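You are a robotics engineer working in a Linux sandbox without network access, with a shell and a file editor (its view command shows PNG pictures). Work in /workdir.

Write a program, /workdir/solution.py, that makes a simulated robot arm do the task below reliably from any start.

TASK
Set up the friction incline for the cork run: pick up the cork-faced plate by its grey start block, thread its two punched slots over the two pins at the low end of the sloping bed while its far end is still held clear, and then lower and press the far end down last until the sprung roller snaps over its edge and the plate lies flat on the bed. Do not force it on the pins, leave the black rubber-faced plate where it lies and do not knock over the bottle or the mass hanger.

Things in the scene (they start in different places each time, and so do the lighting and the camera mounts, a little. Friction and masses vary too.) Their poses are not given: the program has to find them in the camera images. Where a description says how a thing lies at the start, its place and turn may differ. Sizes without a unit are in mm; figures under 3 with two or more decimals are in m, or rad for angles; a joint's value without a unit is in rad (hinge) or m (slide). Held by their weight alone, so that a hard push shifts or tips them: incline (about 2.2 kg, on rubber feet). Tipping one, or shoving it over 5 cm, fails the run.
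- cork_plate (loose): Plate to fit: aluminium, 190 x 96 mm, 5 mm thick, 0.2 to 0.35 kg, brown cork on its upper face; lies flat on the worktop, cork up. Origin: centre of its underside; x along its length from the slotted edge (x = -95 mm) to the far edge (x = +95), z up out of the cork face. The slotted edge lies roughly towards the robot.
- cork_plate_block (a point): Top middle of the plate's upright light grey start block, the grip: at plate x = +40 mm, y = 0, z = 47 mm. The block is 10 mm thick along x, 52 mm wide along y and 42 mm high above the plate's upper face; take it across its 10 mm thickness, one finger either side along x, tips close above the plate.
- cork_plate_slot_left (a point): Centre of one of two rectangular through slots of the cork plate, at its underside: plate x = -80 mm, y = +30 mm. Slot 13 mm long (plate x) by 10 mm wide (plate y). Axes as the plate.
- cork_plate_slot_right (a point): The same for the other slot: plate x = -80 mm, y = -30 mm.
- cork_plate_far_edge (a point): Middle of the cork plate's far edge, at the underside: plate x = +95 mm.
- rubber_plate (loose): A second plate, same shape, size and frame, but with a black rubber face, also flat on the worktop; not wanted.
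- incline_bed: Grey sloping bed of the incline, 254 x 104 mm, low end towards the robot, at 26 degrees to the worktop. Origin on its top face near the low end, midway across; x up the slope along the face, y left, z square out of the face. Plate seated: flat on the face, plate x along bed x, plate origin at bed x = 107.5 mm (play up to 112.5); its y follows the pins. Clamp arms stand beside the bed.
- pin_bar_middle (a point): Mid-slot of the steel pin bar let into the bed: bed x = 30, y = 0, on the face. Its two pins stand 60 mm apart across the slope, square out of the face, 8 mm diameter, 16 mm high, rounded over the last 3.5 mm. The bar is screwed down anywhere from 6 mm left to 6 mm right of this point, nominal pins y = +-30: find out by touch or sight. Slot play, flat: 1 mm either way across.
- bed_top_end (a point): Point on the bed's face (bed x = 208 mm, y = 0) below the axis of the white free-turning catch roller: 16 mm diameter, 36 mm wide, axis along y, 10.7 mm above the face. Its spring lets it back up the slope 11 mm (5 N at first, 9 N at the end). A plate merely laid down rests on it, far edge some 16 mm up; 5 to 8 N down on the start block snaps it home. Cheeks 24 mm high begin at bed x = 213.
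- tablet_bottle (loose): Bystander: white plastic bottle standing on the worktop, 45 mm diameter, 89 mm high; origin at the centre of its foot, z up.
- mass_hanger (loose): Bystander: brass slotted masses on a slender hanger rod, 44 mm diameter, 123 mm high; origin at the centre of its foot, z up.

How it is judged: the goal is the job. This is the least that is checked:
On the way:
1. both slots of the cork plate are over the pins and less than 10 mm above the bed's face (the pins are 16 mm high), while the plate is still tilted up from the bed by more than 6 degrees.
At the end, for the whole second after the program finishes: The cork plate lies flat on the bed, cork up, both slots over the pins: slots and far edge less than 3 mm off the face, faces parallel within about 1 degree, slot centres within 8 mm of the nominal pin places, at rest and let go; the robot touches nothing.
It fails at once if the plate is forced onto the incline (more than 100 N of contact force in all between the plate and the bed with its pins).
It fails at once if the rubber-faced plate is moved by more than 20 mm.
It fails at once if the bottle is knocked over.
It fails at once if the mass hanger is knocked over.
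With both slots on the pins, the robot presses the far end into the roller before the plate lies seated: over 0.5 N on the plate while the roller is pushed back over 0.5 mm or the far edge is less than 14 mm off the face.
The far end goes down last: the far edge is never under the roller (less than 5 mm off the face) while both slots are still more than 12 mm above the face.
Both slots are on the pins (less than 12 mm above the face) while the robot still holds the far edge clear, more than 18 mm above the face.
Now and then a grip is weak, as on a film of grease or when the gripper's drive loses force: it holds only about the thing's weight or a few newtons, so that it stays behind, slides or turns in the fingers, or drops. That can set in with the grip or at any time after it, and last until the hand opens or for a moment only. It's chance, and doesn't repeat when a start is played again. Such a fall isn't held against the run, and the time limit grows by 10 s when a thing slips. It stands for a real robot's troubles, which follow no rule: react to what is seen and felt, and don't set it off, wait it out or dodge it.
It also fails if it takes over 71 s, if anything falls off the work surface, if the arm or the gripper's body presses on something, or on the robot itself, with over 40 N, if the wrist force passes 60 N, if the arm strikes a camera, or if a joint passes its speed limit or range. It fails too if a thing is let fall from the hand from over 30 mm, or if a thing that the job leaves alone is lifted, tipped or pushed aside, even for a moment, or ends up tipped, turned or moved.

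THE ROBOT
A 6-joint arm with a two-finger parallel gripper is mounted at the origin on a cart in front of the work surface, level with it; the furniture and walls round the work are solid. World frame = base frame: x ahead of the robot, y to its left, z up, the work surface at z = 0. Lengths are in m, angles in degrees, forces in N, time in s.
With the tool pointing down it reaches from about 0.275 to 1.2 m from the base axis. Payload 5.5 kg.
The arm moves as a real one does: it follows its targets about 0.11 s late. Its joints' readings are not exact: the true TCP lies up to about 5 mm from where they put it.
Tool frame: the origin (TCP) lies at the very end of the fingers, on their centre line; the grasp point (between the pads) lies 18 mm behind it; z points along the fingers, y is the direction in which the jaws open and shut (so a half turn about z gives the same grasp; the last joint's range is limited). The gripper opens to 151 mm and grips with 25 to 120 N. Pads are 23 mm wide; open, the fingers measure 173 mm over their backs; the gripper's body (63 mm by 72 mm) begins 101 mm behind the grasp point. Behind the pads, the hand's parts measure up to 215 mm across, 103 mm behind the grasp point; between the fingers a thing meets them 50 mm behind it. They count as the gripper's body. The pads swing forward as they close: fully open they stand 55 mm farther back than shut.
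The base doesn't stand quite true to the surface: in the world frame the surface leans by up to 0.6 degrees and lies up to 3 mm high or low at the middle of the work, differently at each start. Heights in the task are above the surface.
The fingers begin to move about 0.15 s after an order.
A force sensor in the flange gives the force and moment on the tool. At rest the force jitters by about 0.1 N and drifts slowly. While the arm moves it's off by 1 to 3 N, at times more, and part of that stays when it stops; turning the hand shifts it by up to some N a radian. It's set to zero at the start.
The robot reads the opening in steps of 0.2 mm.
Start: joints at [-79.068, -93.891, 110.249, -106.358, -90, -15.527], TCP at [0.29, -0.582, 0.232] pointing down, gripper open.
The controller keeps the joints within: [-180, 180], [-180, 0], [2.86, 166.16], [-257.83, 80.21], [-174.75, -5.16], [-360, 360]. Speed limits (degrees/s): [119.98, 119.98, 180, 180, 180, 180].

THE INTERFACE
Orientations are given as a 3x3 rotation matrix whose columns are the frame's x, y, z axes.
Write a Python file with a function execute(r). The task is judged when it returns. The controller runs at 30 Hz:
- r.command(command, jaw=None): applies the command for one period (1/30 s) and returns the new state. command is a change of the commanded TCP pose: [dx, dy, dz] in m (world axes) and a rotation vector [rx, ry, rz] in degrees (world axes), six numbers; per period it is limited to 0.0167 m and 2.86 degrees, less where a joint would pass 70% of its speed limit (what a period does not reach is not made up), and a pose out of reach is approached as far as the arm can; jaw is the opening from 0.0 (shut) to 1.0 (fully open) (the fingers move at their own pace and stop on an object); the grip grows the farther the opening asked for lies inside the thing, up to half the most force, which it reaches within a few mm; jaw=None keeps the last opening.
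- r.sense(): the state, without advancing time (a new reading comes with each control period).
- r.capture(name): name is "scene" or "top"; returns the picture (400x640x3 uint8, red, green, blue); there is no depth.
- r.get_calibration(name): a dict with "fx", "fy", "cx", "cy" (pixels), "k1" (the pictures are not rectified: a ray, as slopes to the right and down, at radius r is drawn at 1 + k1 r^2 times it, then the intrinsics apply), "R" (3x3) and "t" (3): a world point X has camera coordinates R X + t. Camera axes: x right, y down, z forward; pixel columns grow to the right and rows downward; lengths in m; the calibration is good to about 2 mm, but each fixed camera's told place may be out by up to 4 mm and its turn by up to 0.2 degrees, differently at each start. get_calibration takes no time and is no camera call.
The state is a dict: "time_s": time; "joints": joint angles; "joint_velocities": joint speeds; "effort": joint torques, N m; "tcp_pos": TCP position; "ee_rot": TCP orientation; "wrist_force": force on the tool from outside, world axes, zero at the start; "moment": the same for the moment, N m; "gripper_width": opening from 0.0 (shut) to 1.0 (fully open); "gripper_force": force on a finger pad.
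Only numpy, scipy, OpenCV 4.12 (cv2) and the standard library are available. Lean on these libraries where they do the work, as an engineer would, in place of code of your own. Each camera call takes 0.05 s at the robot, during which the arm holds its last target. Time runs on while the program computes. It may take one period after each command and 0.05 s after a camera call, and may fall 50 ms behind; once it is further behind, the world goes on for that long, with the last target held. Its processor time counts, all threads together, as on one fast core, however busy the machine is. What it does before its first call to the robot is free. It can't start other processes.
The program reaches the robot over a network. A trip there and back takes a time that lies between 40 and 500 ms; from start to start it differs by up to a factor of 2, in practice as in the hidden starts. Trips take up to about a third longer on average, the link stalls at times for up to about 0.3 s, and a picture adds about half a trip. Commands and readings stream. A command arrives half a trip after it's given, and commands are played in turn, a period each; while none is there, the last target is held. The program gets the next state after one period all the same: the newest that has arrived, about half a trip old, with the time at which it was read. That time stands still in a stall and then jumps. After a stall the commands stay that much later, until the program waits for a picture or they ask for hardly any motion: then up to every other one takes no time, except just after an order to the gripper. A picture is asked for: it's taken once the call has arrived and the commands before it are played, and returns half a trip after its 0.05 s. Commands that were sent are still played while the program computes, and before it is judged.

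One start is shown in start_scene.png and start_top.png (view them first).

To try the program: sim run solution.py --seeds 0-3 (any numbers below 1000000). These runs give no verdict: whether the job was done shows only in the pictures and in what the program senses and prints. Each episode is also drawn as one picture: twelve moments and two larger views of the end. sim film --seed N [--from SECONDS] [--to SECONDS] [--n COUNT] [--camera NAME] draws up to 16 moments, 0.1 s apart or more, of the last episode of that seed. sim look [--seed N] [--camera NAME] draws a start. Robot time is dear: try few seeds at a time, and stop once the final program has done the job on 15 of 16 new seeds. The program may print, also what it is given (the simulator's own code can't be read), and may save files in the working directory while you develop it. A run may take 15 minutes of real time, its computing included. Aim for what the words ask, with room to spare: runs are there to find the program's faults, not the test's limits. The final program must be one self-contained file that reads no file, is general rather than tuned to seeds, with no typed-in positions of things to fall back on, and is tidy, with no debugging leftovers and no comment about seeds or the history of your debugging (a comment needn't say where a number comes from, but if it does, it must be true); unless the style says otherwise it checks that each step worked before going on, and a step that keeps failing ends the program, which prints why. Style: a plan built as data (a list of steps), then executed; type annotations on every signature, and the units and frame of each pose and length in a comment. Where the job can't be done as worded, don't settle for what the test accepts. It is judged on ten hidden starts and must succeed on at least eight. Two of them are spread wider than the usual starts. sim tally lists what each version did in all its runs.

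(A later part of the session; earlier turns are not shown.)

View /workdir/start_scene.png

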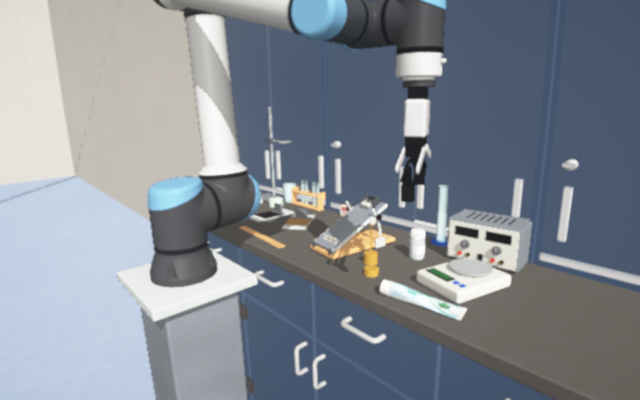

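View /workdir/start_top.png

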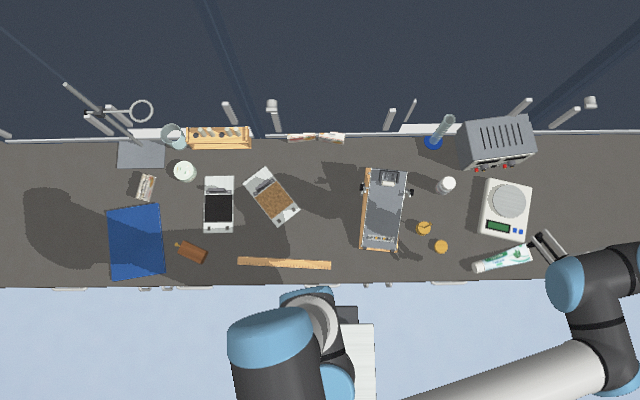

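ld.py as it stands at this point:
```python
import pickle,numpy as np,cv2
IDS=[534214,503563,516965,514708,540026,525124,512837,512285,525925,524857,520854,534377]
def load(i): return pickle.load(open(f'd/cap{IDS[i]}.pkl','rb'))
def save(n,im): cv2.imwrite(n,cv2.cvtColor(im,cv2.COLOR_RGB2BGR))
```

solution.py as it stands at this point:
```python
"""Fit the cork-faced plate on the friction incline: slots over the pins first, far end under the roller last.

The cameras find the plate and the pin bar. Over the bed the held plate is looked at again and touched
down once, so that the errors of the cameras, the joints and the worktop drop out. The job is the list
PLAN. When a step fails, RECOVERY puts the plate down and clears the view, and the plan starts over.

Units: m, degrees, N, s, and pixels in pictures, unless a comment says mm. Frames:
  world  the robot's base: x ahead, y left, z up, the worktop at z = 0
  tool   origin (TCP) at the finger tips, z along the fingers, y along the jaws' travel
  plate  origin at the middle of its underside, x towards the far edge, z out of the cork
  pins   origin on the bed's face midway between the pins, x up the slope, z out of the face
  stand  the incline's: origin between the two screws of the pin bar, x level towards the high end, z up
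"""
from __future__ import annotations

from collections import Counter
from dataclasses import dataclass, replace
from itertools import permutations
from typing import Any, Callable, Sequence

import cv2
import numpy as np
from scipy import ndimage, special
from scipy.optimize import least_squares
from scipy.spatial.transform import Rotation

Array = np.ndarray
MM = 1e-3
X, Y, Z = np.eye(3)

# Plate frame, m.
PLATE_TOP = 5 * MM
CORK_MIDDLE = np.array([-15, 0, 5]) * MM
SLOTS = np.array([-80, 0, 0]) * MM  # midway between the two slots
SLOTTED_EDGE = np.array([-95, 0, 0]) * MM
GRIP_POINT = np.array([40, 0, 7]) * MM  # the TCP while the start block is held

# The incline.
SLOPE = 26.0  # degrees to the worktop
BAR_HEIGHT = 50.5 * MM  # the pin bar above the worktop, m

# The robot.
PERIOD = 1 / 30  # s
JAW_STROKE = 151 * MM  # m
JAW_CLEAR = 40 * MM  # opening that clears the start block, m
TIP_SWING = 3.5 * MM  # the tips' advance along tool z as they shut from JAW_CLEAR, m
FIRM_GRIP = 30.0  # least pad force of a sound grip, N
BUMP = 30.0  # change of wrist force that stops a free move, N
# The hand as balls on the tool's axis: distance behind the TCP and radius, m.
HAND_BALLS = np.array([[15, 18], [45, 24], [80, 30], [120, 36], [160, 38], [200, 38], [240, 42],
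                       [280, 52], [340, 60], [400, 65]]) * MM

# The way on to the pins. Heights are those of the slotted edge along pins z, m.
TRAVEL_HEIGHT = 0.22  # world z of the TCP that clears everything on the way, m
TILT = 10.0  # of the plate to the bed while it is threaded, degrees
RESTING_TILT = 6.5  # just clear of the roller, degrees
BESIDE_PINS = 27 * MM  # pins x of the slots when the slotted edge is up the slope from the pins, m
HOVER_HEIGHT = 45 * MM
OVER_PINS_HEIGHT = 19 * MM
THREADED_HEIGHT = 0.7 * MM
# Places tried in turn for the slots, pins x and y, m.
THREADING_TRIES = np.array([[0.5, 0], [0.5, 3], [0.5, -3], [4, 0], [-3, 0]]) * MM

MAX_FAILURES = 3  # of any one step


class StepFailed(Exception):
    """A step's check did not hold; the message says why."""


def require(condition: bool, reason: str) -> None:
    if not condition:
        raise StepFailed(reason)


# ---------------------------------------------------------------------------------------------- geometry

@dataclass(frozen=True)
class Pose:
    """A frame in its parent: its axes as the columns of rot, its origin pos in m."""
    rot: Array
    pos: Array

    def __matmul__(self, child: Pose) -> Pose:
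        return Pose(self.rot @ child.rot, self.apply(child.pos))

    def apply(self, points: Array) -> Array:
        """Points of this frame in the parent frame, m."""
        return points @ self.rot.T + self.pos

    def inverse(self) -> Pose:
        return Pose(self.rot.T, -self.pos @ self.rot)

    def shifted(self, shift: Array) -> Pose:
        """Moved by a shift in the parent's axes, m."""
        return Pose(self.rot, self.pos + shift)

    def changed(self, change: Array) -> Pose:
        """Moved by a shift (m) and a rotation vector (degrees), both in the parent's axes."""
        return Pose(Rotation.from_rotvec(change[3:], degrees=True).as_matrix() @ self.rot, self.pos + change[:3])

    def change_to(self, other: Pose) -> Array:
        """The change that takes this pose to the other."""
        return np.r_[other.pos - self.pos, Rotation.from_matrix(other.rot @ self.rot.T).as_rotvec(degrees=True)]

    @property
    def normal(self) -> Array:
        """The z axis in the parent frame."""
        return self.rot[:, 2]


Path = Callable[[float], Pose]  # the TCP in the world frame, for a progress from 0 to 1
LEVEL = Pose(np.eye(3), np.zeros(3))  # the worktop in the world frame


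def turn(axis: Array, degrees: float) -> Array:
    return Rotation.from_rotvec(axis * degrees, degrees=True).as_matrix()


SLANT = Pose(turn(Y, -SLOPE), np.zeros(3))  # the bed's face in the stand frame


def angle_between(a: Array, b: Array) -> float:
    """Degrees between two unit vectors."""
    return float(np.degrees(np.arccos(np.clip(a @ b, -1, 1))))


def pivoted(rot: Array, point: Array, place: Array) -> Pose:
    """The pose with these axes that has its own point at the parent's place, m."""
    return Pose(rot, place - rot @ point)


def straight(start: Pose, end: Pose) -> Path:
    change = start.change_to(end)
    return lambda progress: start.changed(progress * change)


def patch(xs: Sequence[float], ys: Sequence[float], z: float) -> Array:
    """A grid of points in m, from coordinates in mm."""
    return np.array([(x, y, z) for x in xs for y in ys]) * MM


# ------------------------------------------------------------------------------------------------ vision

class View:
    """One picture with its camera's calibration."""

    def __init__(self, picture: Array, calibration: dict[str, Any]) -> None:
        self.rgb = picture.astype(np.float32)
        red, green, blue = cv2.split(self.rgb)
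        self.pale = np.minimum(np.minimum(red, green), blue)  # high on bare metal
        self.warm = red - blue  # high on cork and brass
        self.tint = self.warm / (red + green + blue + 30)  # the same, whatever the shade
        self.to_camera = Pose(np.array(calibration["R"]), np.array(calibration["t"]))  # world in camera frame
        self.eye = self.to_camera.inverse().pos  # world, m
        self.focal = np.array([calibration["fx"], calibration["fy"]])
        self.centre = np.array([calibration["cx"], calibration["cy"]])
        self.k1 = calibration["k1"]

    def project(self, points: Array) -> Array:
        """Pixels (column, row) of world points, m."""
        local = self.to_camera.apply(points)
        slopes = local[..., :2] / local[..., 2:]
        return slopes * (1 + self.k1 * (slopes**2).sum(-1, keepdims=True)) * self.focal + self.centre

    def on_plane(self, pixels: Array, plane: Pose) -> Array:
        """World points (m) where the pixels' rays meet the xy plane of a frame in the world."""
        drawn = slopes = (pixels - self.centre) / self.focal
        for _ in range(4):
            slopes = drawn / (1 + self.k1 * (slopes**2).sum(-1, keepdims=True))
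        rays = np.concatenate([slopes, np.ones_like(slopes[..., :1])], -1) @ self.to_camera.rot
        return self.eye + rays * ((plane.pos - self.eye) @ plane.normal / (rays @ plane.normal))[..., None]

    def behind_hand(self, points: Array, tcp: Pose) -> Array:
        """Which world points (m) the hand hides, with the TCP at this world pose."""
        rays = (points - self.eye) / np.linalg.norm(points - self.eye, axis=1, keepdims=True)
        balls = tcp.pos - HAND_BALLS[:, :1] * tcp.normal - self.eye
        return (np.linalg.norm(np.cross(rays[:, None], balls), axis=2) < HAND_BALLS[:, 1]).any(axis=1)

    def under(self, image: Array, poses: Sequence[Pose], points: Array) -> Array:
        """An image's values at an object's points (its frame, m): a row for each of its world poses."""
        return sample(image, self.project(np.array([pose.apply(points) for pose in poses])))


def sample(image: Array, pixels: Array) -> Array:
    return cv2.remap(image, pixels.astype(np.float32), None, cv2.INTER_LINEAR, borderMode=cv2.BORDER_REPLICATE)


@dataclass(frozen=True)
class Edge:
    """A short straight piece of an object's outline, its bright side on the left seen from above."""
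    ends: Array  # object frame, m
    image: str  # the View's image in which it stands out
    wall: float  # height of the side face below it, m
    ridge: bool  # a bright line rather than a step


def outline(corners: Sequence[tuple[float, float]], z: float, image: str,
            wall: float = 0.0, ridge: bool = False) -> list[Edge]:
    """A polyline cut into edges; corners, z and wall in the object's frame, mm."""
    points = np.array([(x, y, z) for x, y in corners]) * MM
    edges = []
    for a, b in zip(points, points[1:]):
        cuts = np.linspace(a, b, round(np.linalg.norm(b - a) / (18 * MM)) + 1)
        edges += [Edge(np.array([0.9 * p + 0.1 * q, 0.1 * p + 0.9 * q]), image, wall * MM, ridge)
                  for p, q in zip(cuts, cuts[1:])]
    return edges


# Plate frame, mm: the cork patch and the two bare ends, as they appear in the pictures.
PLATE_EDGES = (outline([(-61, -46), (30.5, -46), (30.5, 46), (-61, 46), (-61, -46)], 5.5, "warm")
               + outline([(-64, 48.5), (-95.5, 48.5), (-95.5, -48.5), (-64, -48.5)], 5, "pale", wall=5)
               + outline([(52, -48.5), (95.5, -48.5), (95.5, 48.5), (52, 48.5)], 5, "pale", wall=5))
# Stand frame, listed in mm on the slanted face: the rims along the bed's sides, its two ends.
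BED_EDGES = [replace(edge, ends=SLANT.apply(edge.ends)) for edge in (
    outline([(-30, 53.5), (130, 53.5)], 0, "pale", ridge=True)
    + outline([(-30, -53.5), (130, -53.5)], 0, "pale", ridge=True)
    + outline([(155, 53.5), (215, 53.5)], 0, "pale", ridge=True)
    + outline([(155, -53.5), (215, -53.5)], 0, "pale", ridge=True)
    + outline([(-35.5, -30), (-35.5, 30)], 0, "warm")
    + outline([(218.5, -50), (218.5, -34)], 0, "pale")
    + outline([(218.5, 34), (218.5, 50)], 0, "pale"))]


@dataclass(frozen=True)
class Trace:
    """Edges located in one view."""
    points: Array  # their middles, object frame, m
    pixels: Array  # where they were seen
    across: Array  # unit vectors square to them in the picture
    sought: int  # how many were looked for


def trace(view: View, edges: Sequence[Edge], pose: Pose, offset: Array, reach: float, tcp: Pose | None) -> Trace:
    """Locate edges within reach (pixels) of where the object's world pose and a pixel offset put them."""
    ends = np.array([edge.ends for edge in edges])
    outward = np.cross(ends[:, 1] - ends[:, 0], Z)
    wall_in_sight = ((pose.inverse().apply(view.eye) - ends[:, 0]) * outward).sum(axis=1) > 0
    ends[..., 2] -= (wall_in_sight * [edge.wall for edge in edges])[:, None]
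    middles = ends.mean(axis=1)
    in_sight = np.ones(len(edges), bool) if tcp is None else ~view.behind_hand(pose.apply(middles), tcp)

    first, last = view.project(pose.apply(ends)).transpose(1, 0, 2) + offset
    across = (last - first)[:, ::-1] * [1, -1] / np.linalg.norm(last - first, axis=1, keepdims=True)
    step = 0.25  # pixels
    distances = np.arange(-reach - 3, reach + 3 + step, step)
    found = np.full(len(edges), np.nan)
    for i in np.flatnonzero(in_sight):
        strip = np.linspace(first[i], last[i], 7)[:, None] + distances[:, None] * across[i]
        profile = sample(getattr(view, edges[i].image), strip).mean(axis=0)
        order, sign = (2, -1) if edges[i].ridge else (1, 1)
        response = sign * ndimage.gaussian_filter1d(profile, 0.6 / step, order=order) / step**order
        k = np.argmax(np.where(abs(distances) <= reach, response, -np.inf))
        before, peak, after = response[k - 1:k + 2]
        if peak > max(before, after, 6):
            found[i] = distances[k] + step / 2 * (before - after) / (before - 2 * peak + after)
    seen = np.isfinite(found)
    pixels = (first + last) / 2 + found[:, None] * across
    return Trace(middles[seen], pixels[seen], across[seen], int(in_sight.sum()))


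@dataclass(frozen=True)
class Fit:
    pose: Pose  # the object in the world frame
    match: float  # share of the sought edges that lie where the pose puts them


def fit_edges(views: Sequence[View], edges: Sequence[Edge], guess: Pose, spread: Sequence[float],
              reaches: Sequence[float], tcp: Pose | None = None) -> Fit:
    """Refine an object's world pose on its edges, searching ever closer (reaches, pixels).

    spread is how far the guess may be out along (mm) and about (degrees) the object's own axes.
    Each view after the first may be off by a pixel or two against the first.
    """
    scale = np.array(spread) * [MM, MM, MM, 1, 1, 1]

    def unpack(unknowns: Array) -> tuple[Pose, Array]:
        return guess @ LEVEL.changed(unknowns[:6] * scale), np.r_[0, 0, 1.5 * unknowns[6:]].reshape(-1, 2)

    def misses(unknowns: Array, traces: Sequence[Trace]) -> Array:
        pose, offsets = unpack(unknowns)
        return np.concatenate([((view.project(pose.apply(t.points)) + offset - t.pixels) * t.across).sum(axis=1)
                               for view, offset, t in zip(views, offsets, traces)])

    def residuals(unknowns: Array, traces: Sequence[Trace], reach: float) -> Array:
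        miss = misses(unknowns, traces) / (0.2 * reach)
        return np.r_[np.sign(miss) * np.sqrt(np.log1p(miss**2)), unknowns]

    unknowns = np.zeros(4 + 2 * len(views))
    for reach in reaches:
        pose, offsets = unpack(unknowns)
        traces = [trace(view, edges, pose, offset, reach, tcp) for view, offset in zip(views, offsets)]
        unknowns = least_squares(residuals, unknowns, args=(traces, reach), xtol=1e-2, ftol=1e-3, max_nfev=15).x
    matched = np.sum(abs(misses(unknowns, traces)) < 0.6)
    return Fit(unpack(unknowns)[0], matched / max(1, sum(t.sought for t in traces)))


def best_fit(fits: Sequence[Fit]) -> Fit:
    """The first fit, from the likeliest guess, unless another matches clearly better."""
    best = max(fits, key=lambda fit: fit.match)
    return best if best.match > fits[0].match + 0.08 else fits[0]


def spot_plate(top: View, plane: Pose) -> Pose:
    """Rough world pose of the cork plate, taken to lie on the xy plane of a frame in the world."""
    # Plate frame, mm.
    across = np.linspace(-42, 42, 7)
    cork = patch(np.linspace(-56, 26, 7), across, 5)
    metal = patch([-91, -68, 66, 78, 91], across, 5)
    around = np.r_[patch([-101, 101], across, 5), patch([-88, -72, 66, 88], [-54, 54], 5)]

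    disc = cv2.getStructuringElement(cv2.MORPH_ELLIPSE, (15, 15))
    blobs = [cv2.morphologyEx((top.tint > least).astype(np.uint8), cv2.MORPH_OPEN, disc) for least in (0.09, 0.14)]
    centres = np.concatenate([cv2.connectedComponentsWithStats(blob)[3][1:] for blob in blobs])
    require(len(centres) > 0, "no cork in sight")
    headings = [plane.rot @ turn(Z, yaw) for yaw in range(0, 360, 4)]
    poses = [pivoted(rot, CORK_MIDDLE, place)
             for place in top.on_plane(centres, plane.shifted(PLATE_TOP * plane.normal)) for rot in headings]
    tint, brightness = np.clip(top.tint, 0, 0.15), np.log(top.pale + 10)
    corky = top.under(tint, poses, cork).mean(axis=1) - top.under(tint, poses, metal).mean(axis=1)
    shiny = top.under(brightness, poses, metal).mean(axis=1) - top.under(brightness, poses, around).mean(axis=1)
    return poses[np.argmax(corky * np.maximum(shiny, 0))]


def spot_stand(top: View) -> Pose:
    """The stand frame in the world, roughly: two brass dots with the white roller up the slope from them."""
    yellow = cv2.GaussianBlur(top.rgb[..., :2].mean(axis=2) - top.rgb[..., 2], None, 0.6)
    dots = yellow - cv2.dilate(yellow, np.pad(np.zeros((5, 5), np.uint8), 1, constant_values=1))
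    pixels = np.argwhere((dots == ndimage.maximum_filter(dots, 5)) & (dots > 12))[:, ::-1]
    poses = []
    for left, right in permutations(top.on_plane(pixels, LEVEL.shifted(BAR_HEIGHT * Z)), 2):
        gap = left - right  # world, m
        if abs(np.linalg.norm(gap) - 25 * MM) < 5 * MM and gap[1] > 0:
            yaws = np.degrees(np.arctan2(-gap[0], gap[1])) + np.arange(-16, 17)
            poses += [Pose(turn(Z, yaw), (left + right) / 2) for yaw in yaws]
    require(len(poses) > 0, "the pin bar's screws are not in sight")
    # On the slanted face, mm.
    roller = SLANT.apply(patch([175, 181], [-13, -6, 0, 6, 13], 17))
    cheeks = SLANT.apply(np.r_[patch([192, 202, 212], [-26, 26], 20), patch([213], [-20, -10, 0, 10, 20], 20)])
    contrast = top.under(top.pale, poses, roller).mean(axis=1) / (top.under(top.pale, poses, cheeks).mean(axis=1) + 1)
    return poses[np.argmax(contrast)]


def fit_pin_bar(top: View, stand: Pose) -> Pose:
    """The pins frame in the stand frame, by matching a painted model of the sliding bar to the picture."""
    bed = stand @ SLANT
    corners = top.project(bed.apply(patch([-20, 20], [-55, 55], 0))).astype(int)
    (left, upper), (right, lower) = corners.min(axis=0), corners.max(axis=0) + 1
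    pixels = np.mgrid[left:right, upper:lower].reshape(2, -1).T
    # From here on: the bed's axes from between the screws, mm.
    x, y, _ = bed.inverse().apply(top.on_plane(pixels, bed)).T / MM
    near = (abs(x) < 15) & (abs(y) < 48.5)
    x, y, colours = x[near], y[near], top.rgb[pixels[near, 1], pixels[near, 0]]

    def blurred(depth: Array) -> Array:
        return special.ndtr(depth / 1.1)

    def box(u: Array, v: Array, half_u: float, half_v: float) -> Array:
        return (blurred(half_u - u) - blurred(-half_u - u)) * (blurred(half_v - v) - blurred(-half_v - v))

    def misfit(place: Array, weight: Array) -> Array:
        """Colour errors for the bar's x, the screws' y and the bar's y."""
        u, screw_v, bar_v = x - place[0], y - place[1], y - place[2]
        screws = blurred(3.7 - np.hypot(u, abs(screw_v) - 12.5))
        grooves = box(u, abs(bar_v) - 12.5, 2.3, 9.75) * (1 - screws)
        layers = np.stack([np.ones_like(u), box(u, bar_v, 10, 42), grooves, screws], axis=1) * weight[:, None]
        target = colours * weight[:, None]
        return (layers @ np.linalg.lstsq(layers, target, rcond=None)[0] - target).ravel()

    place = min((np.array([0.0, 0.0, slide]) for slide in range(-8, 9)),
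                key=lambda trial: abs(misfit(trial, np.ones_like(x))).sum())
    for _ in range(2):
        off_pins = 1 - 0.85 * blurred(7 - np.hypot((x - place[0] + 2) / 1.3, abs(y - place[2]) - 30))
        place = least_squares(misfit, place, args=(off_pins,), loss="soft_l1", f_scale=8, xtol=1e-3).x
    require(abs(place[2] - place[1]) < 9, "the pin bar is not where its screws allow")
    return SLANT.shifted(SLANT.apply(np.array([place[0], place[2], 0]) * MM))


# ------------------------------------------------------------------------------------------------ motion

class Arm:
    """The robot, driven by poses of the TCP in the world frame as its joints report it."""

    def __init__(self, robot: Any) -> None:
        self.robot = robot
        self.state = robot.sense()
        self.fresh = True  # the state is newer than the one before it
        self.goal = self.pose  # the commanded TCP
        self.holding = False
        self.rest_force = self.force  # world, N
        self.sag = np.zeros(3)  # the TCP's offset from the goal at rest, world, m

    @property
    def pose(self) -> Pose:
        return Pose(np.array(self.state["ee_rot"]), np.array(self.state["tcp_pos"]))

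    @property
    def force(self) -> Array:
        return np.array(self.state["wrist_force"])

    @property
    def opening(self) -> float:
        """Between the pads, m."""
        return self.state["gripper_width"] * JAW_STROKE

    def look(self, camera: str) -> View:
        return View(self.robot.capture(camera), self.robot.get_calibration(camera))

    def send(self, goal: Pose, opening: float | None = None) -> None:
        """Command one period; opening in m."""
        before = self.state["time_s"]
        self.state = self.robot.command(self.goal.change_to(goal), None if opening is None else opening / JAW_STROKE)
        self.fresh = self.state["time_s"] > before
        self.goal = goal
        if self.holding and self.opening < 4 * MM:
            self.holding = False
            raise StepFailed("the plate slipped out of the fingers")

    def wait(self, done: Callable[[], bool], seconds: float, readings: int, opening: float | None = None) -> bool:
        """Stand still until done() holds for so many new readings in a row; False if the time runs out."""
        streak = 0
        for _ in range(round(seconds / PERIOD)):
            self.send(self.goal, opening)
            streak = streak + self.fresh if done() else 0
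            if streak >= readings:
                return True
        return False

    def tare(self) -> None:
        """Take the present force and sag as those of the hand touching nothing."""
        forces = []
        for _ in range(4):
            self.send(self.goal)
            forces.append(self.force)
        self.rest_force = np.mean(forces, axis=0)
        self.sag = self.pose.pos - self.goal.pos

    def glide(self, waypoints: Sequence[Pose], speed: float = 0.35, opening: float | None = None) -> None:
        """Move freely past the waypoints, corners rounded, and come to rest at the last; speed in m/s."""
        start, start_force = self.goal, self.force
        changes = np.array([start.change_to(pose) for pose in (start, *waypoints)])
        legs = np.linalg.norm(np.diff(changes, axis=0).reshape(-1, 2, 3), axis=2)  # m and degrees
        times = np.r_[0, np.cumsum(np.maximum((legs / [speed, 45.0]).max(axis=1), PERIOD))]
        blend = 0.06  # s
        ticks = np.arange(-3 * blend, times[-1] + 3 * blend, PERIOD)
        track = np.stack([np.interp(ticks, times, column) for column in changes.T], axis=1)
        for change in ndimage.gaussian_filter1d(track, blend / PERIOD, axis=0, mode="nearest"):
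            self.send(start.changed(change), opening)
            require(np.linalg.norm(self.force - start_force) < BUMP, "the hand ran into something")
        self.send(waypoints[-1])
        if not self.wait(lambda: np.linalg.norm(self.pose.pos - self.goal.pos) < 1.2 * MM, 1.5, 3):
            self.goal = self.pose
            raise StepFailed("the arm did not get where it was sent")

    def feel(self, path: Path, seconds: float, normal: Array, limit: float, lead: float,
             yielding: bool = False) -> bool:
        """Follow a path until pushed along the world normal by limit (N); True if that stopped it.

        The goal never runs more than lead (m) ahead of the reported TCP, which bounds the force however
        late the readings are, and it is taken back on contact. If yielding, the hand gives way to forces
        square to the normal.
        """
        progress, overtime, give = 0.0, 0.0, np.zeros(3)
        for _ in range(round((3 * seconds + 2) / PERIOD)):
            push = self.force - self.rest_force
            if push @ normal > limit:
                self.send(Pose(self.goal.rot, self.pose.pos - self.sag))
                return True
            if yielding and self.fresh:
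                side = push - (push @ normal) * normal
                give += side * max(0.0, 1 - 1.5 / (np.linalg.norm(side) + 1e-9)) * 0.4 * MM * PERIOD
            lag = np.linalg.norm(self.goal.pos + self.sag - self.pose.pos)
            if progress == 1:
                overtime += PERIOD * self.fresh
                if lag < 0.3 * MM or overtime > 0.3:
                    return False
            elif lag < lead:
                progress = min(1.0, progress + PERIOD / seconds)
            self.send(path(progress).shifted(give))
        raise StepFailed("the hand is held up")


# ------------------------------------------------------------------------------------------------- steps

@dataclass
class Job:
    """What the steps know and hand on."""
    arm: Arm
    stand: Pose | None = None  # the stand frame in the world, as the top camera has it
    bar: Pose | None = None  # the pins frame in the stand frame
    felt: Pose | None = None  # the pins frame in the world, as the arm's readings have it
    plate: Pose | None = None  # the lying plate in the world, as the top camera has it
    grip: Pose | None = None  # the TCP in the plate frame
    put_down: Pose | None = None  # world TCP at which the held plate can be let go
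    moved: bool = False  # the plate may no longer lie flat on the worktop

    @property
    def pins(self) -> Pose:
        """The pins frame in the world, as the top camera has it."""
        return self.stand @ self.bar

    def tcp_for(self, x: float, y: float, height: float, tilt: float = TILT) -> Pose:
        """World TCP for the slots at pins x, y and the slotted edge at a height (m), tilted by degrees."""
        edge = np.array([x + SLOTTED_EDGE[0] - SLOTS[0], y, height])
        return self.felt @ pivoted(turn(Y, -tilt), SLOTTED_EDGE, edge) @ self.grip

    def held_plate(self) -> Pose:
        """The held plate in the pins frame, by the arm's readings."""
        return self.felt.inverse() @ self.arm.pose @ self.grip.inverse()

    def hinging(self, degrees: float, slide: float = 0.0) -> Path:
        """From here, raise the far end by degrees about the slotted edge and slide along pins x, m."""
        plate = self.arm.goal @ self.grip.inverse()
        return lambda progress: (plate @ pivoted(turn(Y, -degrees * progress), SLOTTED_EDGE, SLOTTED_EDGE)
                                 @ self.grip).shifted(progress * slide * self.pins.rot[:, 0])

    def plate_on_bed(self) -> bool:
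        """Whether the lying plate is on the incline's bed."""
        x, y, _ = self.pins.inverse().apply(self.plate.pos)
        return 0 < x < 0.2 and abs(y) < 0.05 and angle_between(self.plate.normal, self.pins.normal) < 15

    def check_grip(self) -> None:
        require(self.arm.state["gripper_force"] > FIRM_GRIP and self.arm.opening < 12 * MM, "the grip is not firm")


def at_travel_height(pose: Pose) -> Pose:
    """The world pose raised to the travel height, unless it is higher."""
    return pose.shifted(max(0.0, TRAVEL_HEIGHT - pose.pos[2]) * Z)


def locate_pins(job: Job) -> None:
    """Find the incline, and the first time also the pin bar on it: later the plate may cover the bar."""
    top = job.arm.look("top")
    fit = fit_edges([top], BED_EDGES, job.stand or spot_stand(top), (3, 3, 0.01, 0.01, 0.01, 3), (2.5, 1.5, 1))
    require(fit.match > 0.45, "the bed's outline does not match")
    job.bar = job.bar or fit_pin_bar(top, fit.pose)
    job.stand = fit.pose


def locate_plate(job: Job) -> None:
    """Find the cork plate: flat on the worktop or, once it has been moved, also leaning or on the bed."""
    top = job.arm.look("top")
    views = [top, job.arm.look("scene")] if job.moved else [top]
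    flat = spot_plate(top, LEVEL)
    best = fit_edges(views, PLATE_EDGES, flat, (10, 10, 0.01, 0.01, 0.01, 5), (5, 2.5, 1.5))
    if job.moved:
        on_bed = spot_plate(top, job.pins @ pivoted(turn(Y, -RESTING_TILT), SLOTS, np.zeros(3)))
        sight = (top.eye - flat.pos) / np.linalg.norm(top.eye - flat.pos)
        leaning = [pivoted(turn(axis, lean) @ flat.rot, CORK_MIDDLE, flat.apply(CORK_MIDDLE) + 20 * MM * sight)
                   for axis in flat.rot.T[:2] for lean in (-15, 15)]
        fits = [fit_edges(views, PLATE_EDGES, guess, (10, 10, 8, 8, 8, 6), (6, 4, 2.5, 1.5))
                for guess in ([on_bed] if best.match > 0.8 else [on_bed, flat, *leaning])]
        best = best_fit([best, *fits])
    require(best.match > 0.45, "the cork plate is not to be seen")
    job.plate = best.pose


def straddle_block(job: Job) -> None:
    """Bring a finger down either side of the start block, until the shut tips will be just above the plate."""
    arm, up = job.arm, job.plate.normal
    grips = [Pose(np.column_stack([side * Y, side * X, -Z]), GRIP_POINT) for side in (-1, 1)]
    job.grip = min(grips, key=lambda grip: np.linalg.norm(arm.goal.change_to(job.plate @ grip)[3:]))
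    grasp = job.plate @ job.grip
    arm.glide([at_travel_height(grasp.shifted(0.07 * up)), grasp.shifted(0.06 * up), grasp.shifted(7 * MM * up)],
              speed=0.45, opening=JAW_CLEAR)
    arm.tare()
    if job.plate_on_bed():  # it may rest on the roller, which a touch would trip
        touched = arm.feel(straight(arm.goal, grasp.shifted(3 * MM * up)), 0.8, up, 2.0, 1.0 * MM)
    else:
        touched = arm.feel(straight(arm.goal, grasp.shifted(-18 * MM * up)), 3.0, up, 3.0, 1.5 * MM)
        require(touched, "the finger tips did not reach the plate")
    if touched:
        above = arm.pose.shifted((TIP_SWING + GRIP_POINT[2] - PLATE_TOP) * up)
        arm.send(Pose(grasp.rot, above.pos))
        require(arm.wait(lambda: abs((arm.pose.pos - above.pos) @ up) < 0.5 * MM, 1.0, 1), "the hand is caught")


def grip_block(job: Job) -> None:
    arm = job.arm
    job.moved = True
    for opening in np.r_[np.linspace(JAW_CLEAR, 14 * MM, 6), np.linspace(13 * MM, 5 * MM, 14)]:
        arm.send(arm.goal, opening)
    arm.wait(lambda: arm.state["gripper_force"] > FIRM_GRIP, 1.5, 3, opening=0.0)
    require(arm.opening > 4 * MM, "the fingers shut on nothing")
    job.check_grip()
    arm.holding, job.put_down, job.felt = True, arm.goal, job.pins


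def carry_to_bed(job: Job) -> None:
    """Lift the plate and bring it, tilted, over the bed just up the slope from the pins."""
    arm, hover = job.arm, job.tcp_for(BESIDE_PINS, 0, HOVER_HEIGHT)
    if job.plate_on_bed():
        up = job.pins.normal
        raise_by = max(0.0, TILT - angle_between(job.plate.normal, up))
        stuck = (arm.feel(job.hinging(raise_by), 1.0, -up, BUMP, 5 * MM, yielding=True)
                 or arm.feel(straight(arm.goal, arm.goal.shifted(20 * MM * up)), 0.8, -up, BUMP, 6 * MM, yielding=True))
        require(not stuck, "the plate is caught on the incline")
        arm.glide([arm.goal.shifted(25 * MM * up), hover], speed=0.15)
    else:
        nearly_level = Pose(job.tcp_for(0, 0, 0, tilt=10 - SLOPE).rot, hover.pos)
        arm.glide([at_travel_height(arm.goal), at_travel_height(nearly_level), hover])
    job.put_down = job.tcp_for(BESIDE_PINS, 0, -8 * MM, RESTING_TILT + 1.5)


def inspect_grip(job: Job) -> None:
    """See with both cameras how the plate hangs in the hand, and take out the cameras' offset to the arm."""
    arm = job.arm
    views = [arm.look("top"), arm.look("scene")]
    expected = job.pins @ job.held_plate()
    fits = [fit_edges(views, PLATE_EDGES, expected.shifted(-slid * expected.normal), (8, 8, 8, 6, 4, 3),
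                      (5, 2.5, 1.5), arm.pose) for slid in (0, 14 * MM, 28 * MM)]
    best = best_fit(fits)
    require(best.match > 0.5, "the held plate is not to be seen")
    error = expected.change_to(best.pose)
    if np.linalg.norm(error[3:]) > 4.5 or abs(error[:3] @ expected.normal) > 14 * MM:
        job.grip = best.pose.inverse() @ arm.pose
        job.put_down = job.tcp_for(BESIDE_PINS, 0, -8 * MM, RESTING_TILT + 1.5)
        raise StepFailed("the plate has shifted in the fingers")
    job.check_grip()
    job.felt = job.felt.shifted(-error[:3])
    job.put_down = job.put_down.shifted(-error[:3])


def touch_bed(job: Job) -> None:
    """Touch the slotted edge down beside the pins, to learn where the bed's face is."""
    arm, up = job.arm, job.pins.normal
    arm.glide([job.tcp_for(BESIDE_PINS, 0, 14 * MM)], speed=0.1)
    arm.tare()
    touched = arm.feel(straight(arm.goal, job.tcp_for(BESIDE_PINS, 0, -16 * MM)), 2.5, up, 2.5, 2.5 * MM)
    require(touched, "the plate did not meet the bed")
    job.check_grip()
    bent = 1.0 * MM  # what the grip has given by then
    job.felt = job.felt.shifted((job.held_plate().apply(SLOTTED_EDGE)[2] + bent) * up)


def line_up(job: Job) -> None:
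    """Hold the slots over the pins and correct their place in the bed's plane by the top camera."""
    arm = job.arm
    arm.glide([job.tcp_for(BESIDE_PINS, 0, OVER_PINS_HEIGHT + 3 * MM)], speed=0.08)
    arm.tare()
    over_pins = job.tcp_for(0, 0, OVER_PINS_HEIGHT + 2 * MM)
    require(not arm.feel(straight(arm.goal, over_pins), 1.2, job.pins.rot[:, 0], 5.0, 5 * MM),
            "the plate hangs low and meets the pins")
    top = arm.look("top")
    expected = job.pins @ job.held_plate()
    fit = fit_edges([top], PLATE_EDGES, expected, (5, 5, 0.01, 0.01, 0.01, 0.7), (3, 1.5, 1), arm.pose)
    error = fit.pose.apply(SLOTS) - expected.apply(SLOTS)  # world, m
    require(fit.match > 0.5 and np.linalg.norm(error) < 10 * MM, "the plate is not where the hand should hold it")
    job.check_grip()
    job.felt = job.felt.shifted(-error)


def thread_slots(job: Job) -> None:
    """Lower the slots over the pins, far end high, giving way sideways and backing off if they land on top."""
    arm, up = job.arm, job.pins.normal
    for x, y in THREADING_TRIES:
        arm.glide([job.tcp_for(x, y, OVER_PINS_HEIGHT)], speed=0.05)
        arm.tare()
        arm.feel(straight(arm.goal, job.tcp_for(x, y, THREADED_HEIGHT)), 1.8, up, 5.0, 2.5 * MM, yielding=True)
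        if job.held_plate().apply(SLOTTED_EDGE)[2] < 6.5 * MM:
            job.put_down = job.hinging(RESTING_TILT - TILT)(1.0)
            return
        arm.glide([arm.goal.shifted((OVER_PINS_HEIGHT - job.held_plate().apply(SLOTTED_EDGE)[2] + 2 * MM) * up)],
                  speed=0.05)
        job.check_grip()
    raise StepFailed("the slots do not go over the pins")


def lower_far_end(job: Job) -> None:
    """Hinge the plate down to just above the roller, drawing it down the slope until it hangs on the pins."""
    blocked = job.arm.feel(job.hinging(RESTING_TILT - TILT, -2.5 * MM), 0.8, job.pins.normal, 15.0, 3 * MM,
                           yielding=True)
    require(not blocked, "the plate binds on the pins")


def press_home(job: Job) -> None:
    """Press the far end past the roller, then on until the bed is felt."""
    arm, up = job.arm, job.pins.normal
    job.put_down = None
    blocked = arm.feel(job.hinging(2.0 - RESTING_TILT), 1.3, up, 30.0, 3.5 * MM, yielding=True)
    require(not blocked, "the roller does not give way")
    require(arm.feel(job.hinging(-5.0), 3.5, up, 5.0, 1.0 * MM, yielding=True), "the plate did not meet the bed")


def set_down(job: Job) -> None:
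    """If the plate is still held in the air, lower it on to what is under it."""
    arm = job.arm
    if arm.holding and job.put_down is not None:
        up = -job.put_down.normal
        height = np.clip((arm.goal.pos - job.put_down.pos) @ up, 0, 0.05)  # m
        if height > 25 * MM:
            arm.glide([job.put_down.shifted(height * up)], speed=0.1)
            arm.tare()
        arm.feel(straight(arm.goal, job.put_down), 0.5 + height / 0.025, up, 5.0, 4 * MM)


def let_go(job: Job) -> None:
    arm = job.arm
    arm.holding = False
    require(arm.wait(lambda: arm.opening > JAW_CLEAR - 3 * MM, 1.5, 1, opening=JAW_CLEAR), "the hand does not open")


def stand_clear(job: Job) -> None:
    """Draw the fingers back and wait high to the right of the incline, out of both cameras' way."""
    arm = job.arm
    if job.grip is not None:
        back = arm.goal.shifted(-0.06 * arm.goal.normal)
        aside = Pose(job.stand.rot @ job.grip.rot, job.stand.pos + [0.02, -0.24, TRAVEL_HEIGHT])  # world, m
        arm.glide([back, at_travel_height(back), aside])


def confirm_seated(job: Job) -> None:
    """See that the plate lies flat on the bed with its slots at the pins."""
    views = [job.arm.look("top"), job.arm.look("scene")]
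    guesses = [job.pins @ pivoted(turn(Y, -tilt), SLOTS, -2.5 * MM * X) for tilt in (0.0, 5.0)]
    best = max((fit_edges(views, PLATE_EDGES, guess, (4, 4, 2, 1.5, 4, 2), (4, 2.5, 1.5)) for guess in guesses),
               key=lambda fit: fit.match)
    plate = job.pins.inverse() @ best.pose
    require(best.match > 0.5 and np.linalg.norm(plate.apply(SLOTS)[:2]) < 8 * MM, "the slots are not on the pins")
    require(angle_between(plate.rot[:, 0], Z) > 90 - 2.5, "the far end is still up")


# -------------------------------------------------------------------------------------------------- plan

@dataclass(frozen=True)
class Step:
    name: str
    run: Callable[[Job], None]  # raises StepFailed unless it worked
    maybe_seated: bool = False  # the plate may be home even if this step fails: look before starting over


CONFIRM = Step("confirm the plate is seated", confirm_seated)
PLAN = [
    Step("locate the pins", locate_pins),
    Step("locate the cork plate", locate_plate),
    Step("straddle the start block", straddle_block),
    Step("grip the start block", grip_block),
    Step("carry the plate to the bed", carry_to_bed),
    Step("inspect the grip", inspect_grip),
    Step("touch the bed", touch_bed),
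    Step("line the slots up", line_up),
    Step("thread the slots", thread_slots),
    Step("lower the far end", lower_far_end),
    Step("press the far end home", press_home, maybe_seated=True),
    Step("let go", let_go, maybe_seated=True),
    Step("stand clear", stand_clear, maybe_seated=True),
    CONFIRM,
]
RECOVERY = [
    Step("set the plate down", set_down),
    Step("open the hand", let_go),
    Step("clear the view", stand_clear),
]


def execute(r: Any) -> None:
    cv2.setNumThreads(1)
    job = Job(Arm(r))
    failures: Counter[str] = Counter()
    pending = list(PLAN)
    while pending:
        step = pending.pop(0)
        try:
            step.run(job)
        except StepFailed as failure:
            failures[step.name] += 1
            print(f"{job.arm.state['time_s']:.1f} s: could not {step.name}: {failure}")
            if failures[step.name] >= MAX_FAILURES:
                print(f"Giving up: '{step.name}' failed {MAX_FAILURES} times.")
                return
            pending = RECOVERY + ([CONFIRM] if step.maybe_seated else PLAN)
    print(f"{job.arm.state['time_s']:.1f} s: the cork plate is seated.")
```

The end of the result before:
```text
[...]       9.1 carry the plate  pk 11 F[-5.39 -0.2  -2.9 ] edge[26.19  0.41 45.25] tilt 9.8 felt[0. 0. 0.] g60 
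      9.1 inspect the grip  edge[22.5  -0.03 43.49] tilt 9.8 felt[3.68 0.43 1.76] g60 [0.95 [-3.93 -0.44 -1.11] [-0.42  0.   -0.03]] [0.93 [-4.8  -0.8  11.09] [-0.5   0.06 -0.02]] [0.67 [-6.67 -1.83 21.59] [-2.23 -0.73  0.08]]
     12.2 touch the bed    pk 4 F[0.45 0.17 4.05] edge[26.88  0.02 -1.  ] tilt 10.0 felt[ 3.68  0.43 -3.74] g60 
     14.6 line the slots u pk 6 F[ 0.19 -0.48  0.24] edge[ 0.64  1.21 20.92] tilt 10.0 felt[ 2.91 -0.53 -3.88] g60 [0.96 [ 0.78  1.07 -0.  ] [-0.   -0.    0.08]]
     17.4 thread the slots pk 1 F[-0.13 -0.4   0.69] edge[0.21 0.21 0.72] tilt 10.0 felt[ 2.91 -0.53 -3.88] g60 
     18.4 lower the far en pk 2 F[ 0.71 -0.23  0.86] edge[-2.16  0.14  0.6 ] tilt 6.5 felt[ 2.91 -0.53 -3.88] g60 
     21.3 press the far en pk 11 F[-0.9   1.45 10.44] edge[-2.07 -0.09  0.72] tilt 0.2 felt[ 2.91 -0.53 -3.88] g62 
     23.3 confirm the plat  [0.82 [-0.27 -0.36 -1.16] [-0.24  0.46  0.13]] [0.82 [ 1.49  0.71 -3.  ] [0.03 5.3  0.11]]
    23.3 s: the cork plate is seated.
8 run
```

```bash
cd /workdir; cat > ed2.py <<'E'
exec(open('ed.py').read().split("rep('BUMP")[0])
between('    Each view after the first may be off','    def residuals','''    Each view after the first may be off by a pixel or two against the first, and its blur may make
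    bright things look a little larger.
    """
    scale = np.array(spread) * [MM, MM, MM, 1, 1, 1]

    def unpack(unknowns: Array) -> tuple[Pose, Array, Array]:
        """The pose and, for each view, its offset and its swelling in pixels."""
        flaws = np.r_[0, 0, 0, unknowns[6:]].reshape(-1, 3)
        return guess @ LEVEL.changed(unknowns[:6] * scale), 1.5 * flaws[:, :2], 0.3 * flaws[:, 2]

    def misses(unknowns: Array, traces: Sequence[Trace]) -> Array:
        pose, offsets, swellings = unpack(unknowns)
        return np.concatenate([
            ((view.project(pose.apply(t.points)) + offset - t.pixels) * t.across).sum(axis=1) - swelling
            for view, offset, swelling, t in zip(views, offsets, swellings, traces)])

''')
rep("np.zeros(4 + 2 * len(views))","np.zeros(3 + 3 * len(views))")
rep("        pose, offsets = unpack(unknowns)\n","        pose, offsets, _ = unpack(unknowns)\n")
open('solution.py','w').write(s)
E
python3 ed2.py; cat > t5.py <<'E'
from ld import *
from solution import *
import glob,sys
np.set_printoptions(suppress=True,precision=1,linewidth=200)
for f in [f'd/run{i}.pk' for i in IDS[4:]]:
    LOG,PICS,c=pickle.load(open(f,'rb'))
    P=[p for p in PICS if p[0].startswith('inspect')][:2]; j={k:Pose(*v) for k,v in P[0][4].items()}; st=P[1][3]
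    tcp=Pose(st['ee_rot'],st['tcp_pos']); pins=j['stand']@j['bar']; e=pins@j['felt'].inverse()@tcp@j['grip'].inverse()
    v=[View(p[2],c[p[1]]) for p in P]
    ft=fit_edges(v,PLATE_EDGES,e,(8,8,8,6,4,3),(5,2.5,1.5),tcp); a=LEVEL.change_to(e.inverse()@ft.pose)*[1e3,1e3,1e3,1,1,1]
    P=[p for p in PICS if p[0].startswith('confirm')][:2]; v=[View(p[2],c[p[1]]) for p in P]; o=[]
    for tilt in (0,5):
        g=pins@pivoted(turn(Y,-tilt),SLOTS,-2.5*MM*X); f2=fit_edges(v,PLATE_EDGES,g,(4,4,2,1.5,4,2),(4,2.5,1.5)); q=pins.inverse()@f2.pose
        o+=[round(f2.match,2),q.apply(SLOTS)*1e3,LEVEL.change_to(q)[3:]]
    print(round(ft.match,2),a,'|',*o)
E
python3 t5.py
```

```text
0.88 [-5.2 -1.5  0.4  0.1  0.2  0.2] | 0.78 [-2.2 -0.2  0.6] [0.7 0.7 0. ] 0.74 [-0.6  0.4  5.9] [0.9 0.5 0.2]
0.91 [-3.7  2.  -4.   1.  -0.3  0.2] | 0.72 [-3.3  0.5 -1.9] [ 1.6 -0.4 -0.1] 0.68 [-1.8  1.1  3.4] [ 1.9 -0.7 -0.1]
0.93 [ 2.6  0.  -0.7  0.1  0.1  0.2] | 0.79 [-1.7  0.3  2.2] [ 0.2  1.5 -0.1] 0.79 [0.1 1.1 6.9] [ 0.7  0.9 -0. ]
0.93 [-0.6  0.5 -8.3  3.1 -0.6  0. ] | 0.66 [-2.6  1.  -1.1] [ 1.5 -0.2 -0.1] 0.67 [-1.1  1.5  2.8] [ 1.3 -1.7 -0.2]
0.98 [ 0.9  2.  -0.6  0.4 -0.7  0.1] | 0.82 [-2.5  0.2  0. ] [0.3 0.3 0.1] 0.82 [-0.6  1.3  4.9] [ 0.5 -0.4  0.2]
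0.95 [ 4.6  2.5 -4.2  1.1 -0.3 -0.1] | 0.74 [-2.6  0.3  0.3] [-0.2  0.2 -0.1] 0.7 [-1.   1.2  5.5] [ 0.2 -0.1 -0.1]
0.98 [-1.9  0.8 -1.7  0.5 -0.4  0.1] | 0.74 [-3.  -0.2 -0.9] [-0.2 -0.5 -0.1] 0.72 [-1.4  0.3  4.3] [-0.  -1.1 -0.1]
0.95 [-4.  -0.1 -0.2  0.   0.  -0.1] | 0.82 [-2.8 -0.5 -0.6] [-0.2  0.4  0.1] 0.82 [-1.1  0.5  4.4] [0.2 0.2 0.1]
```

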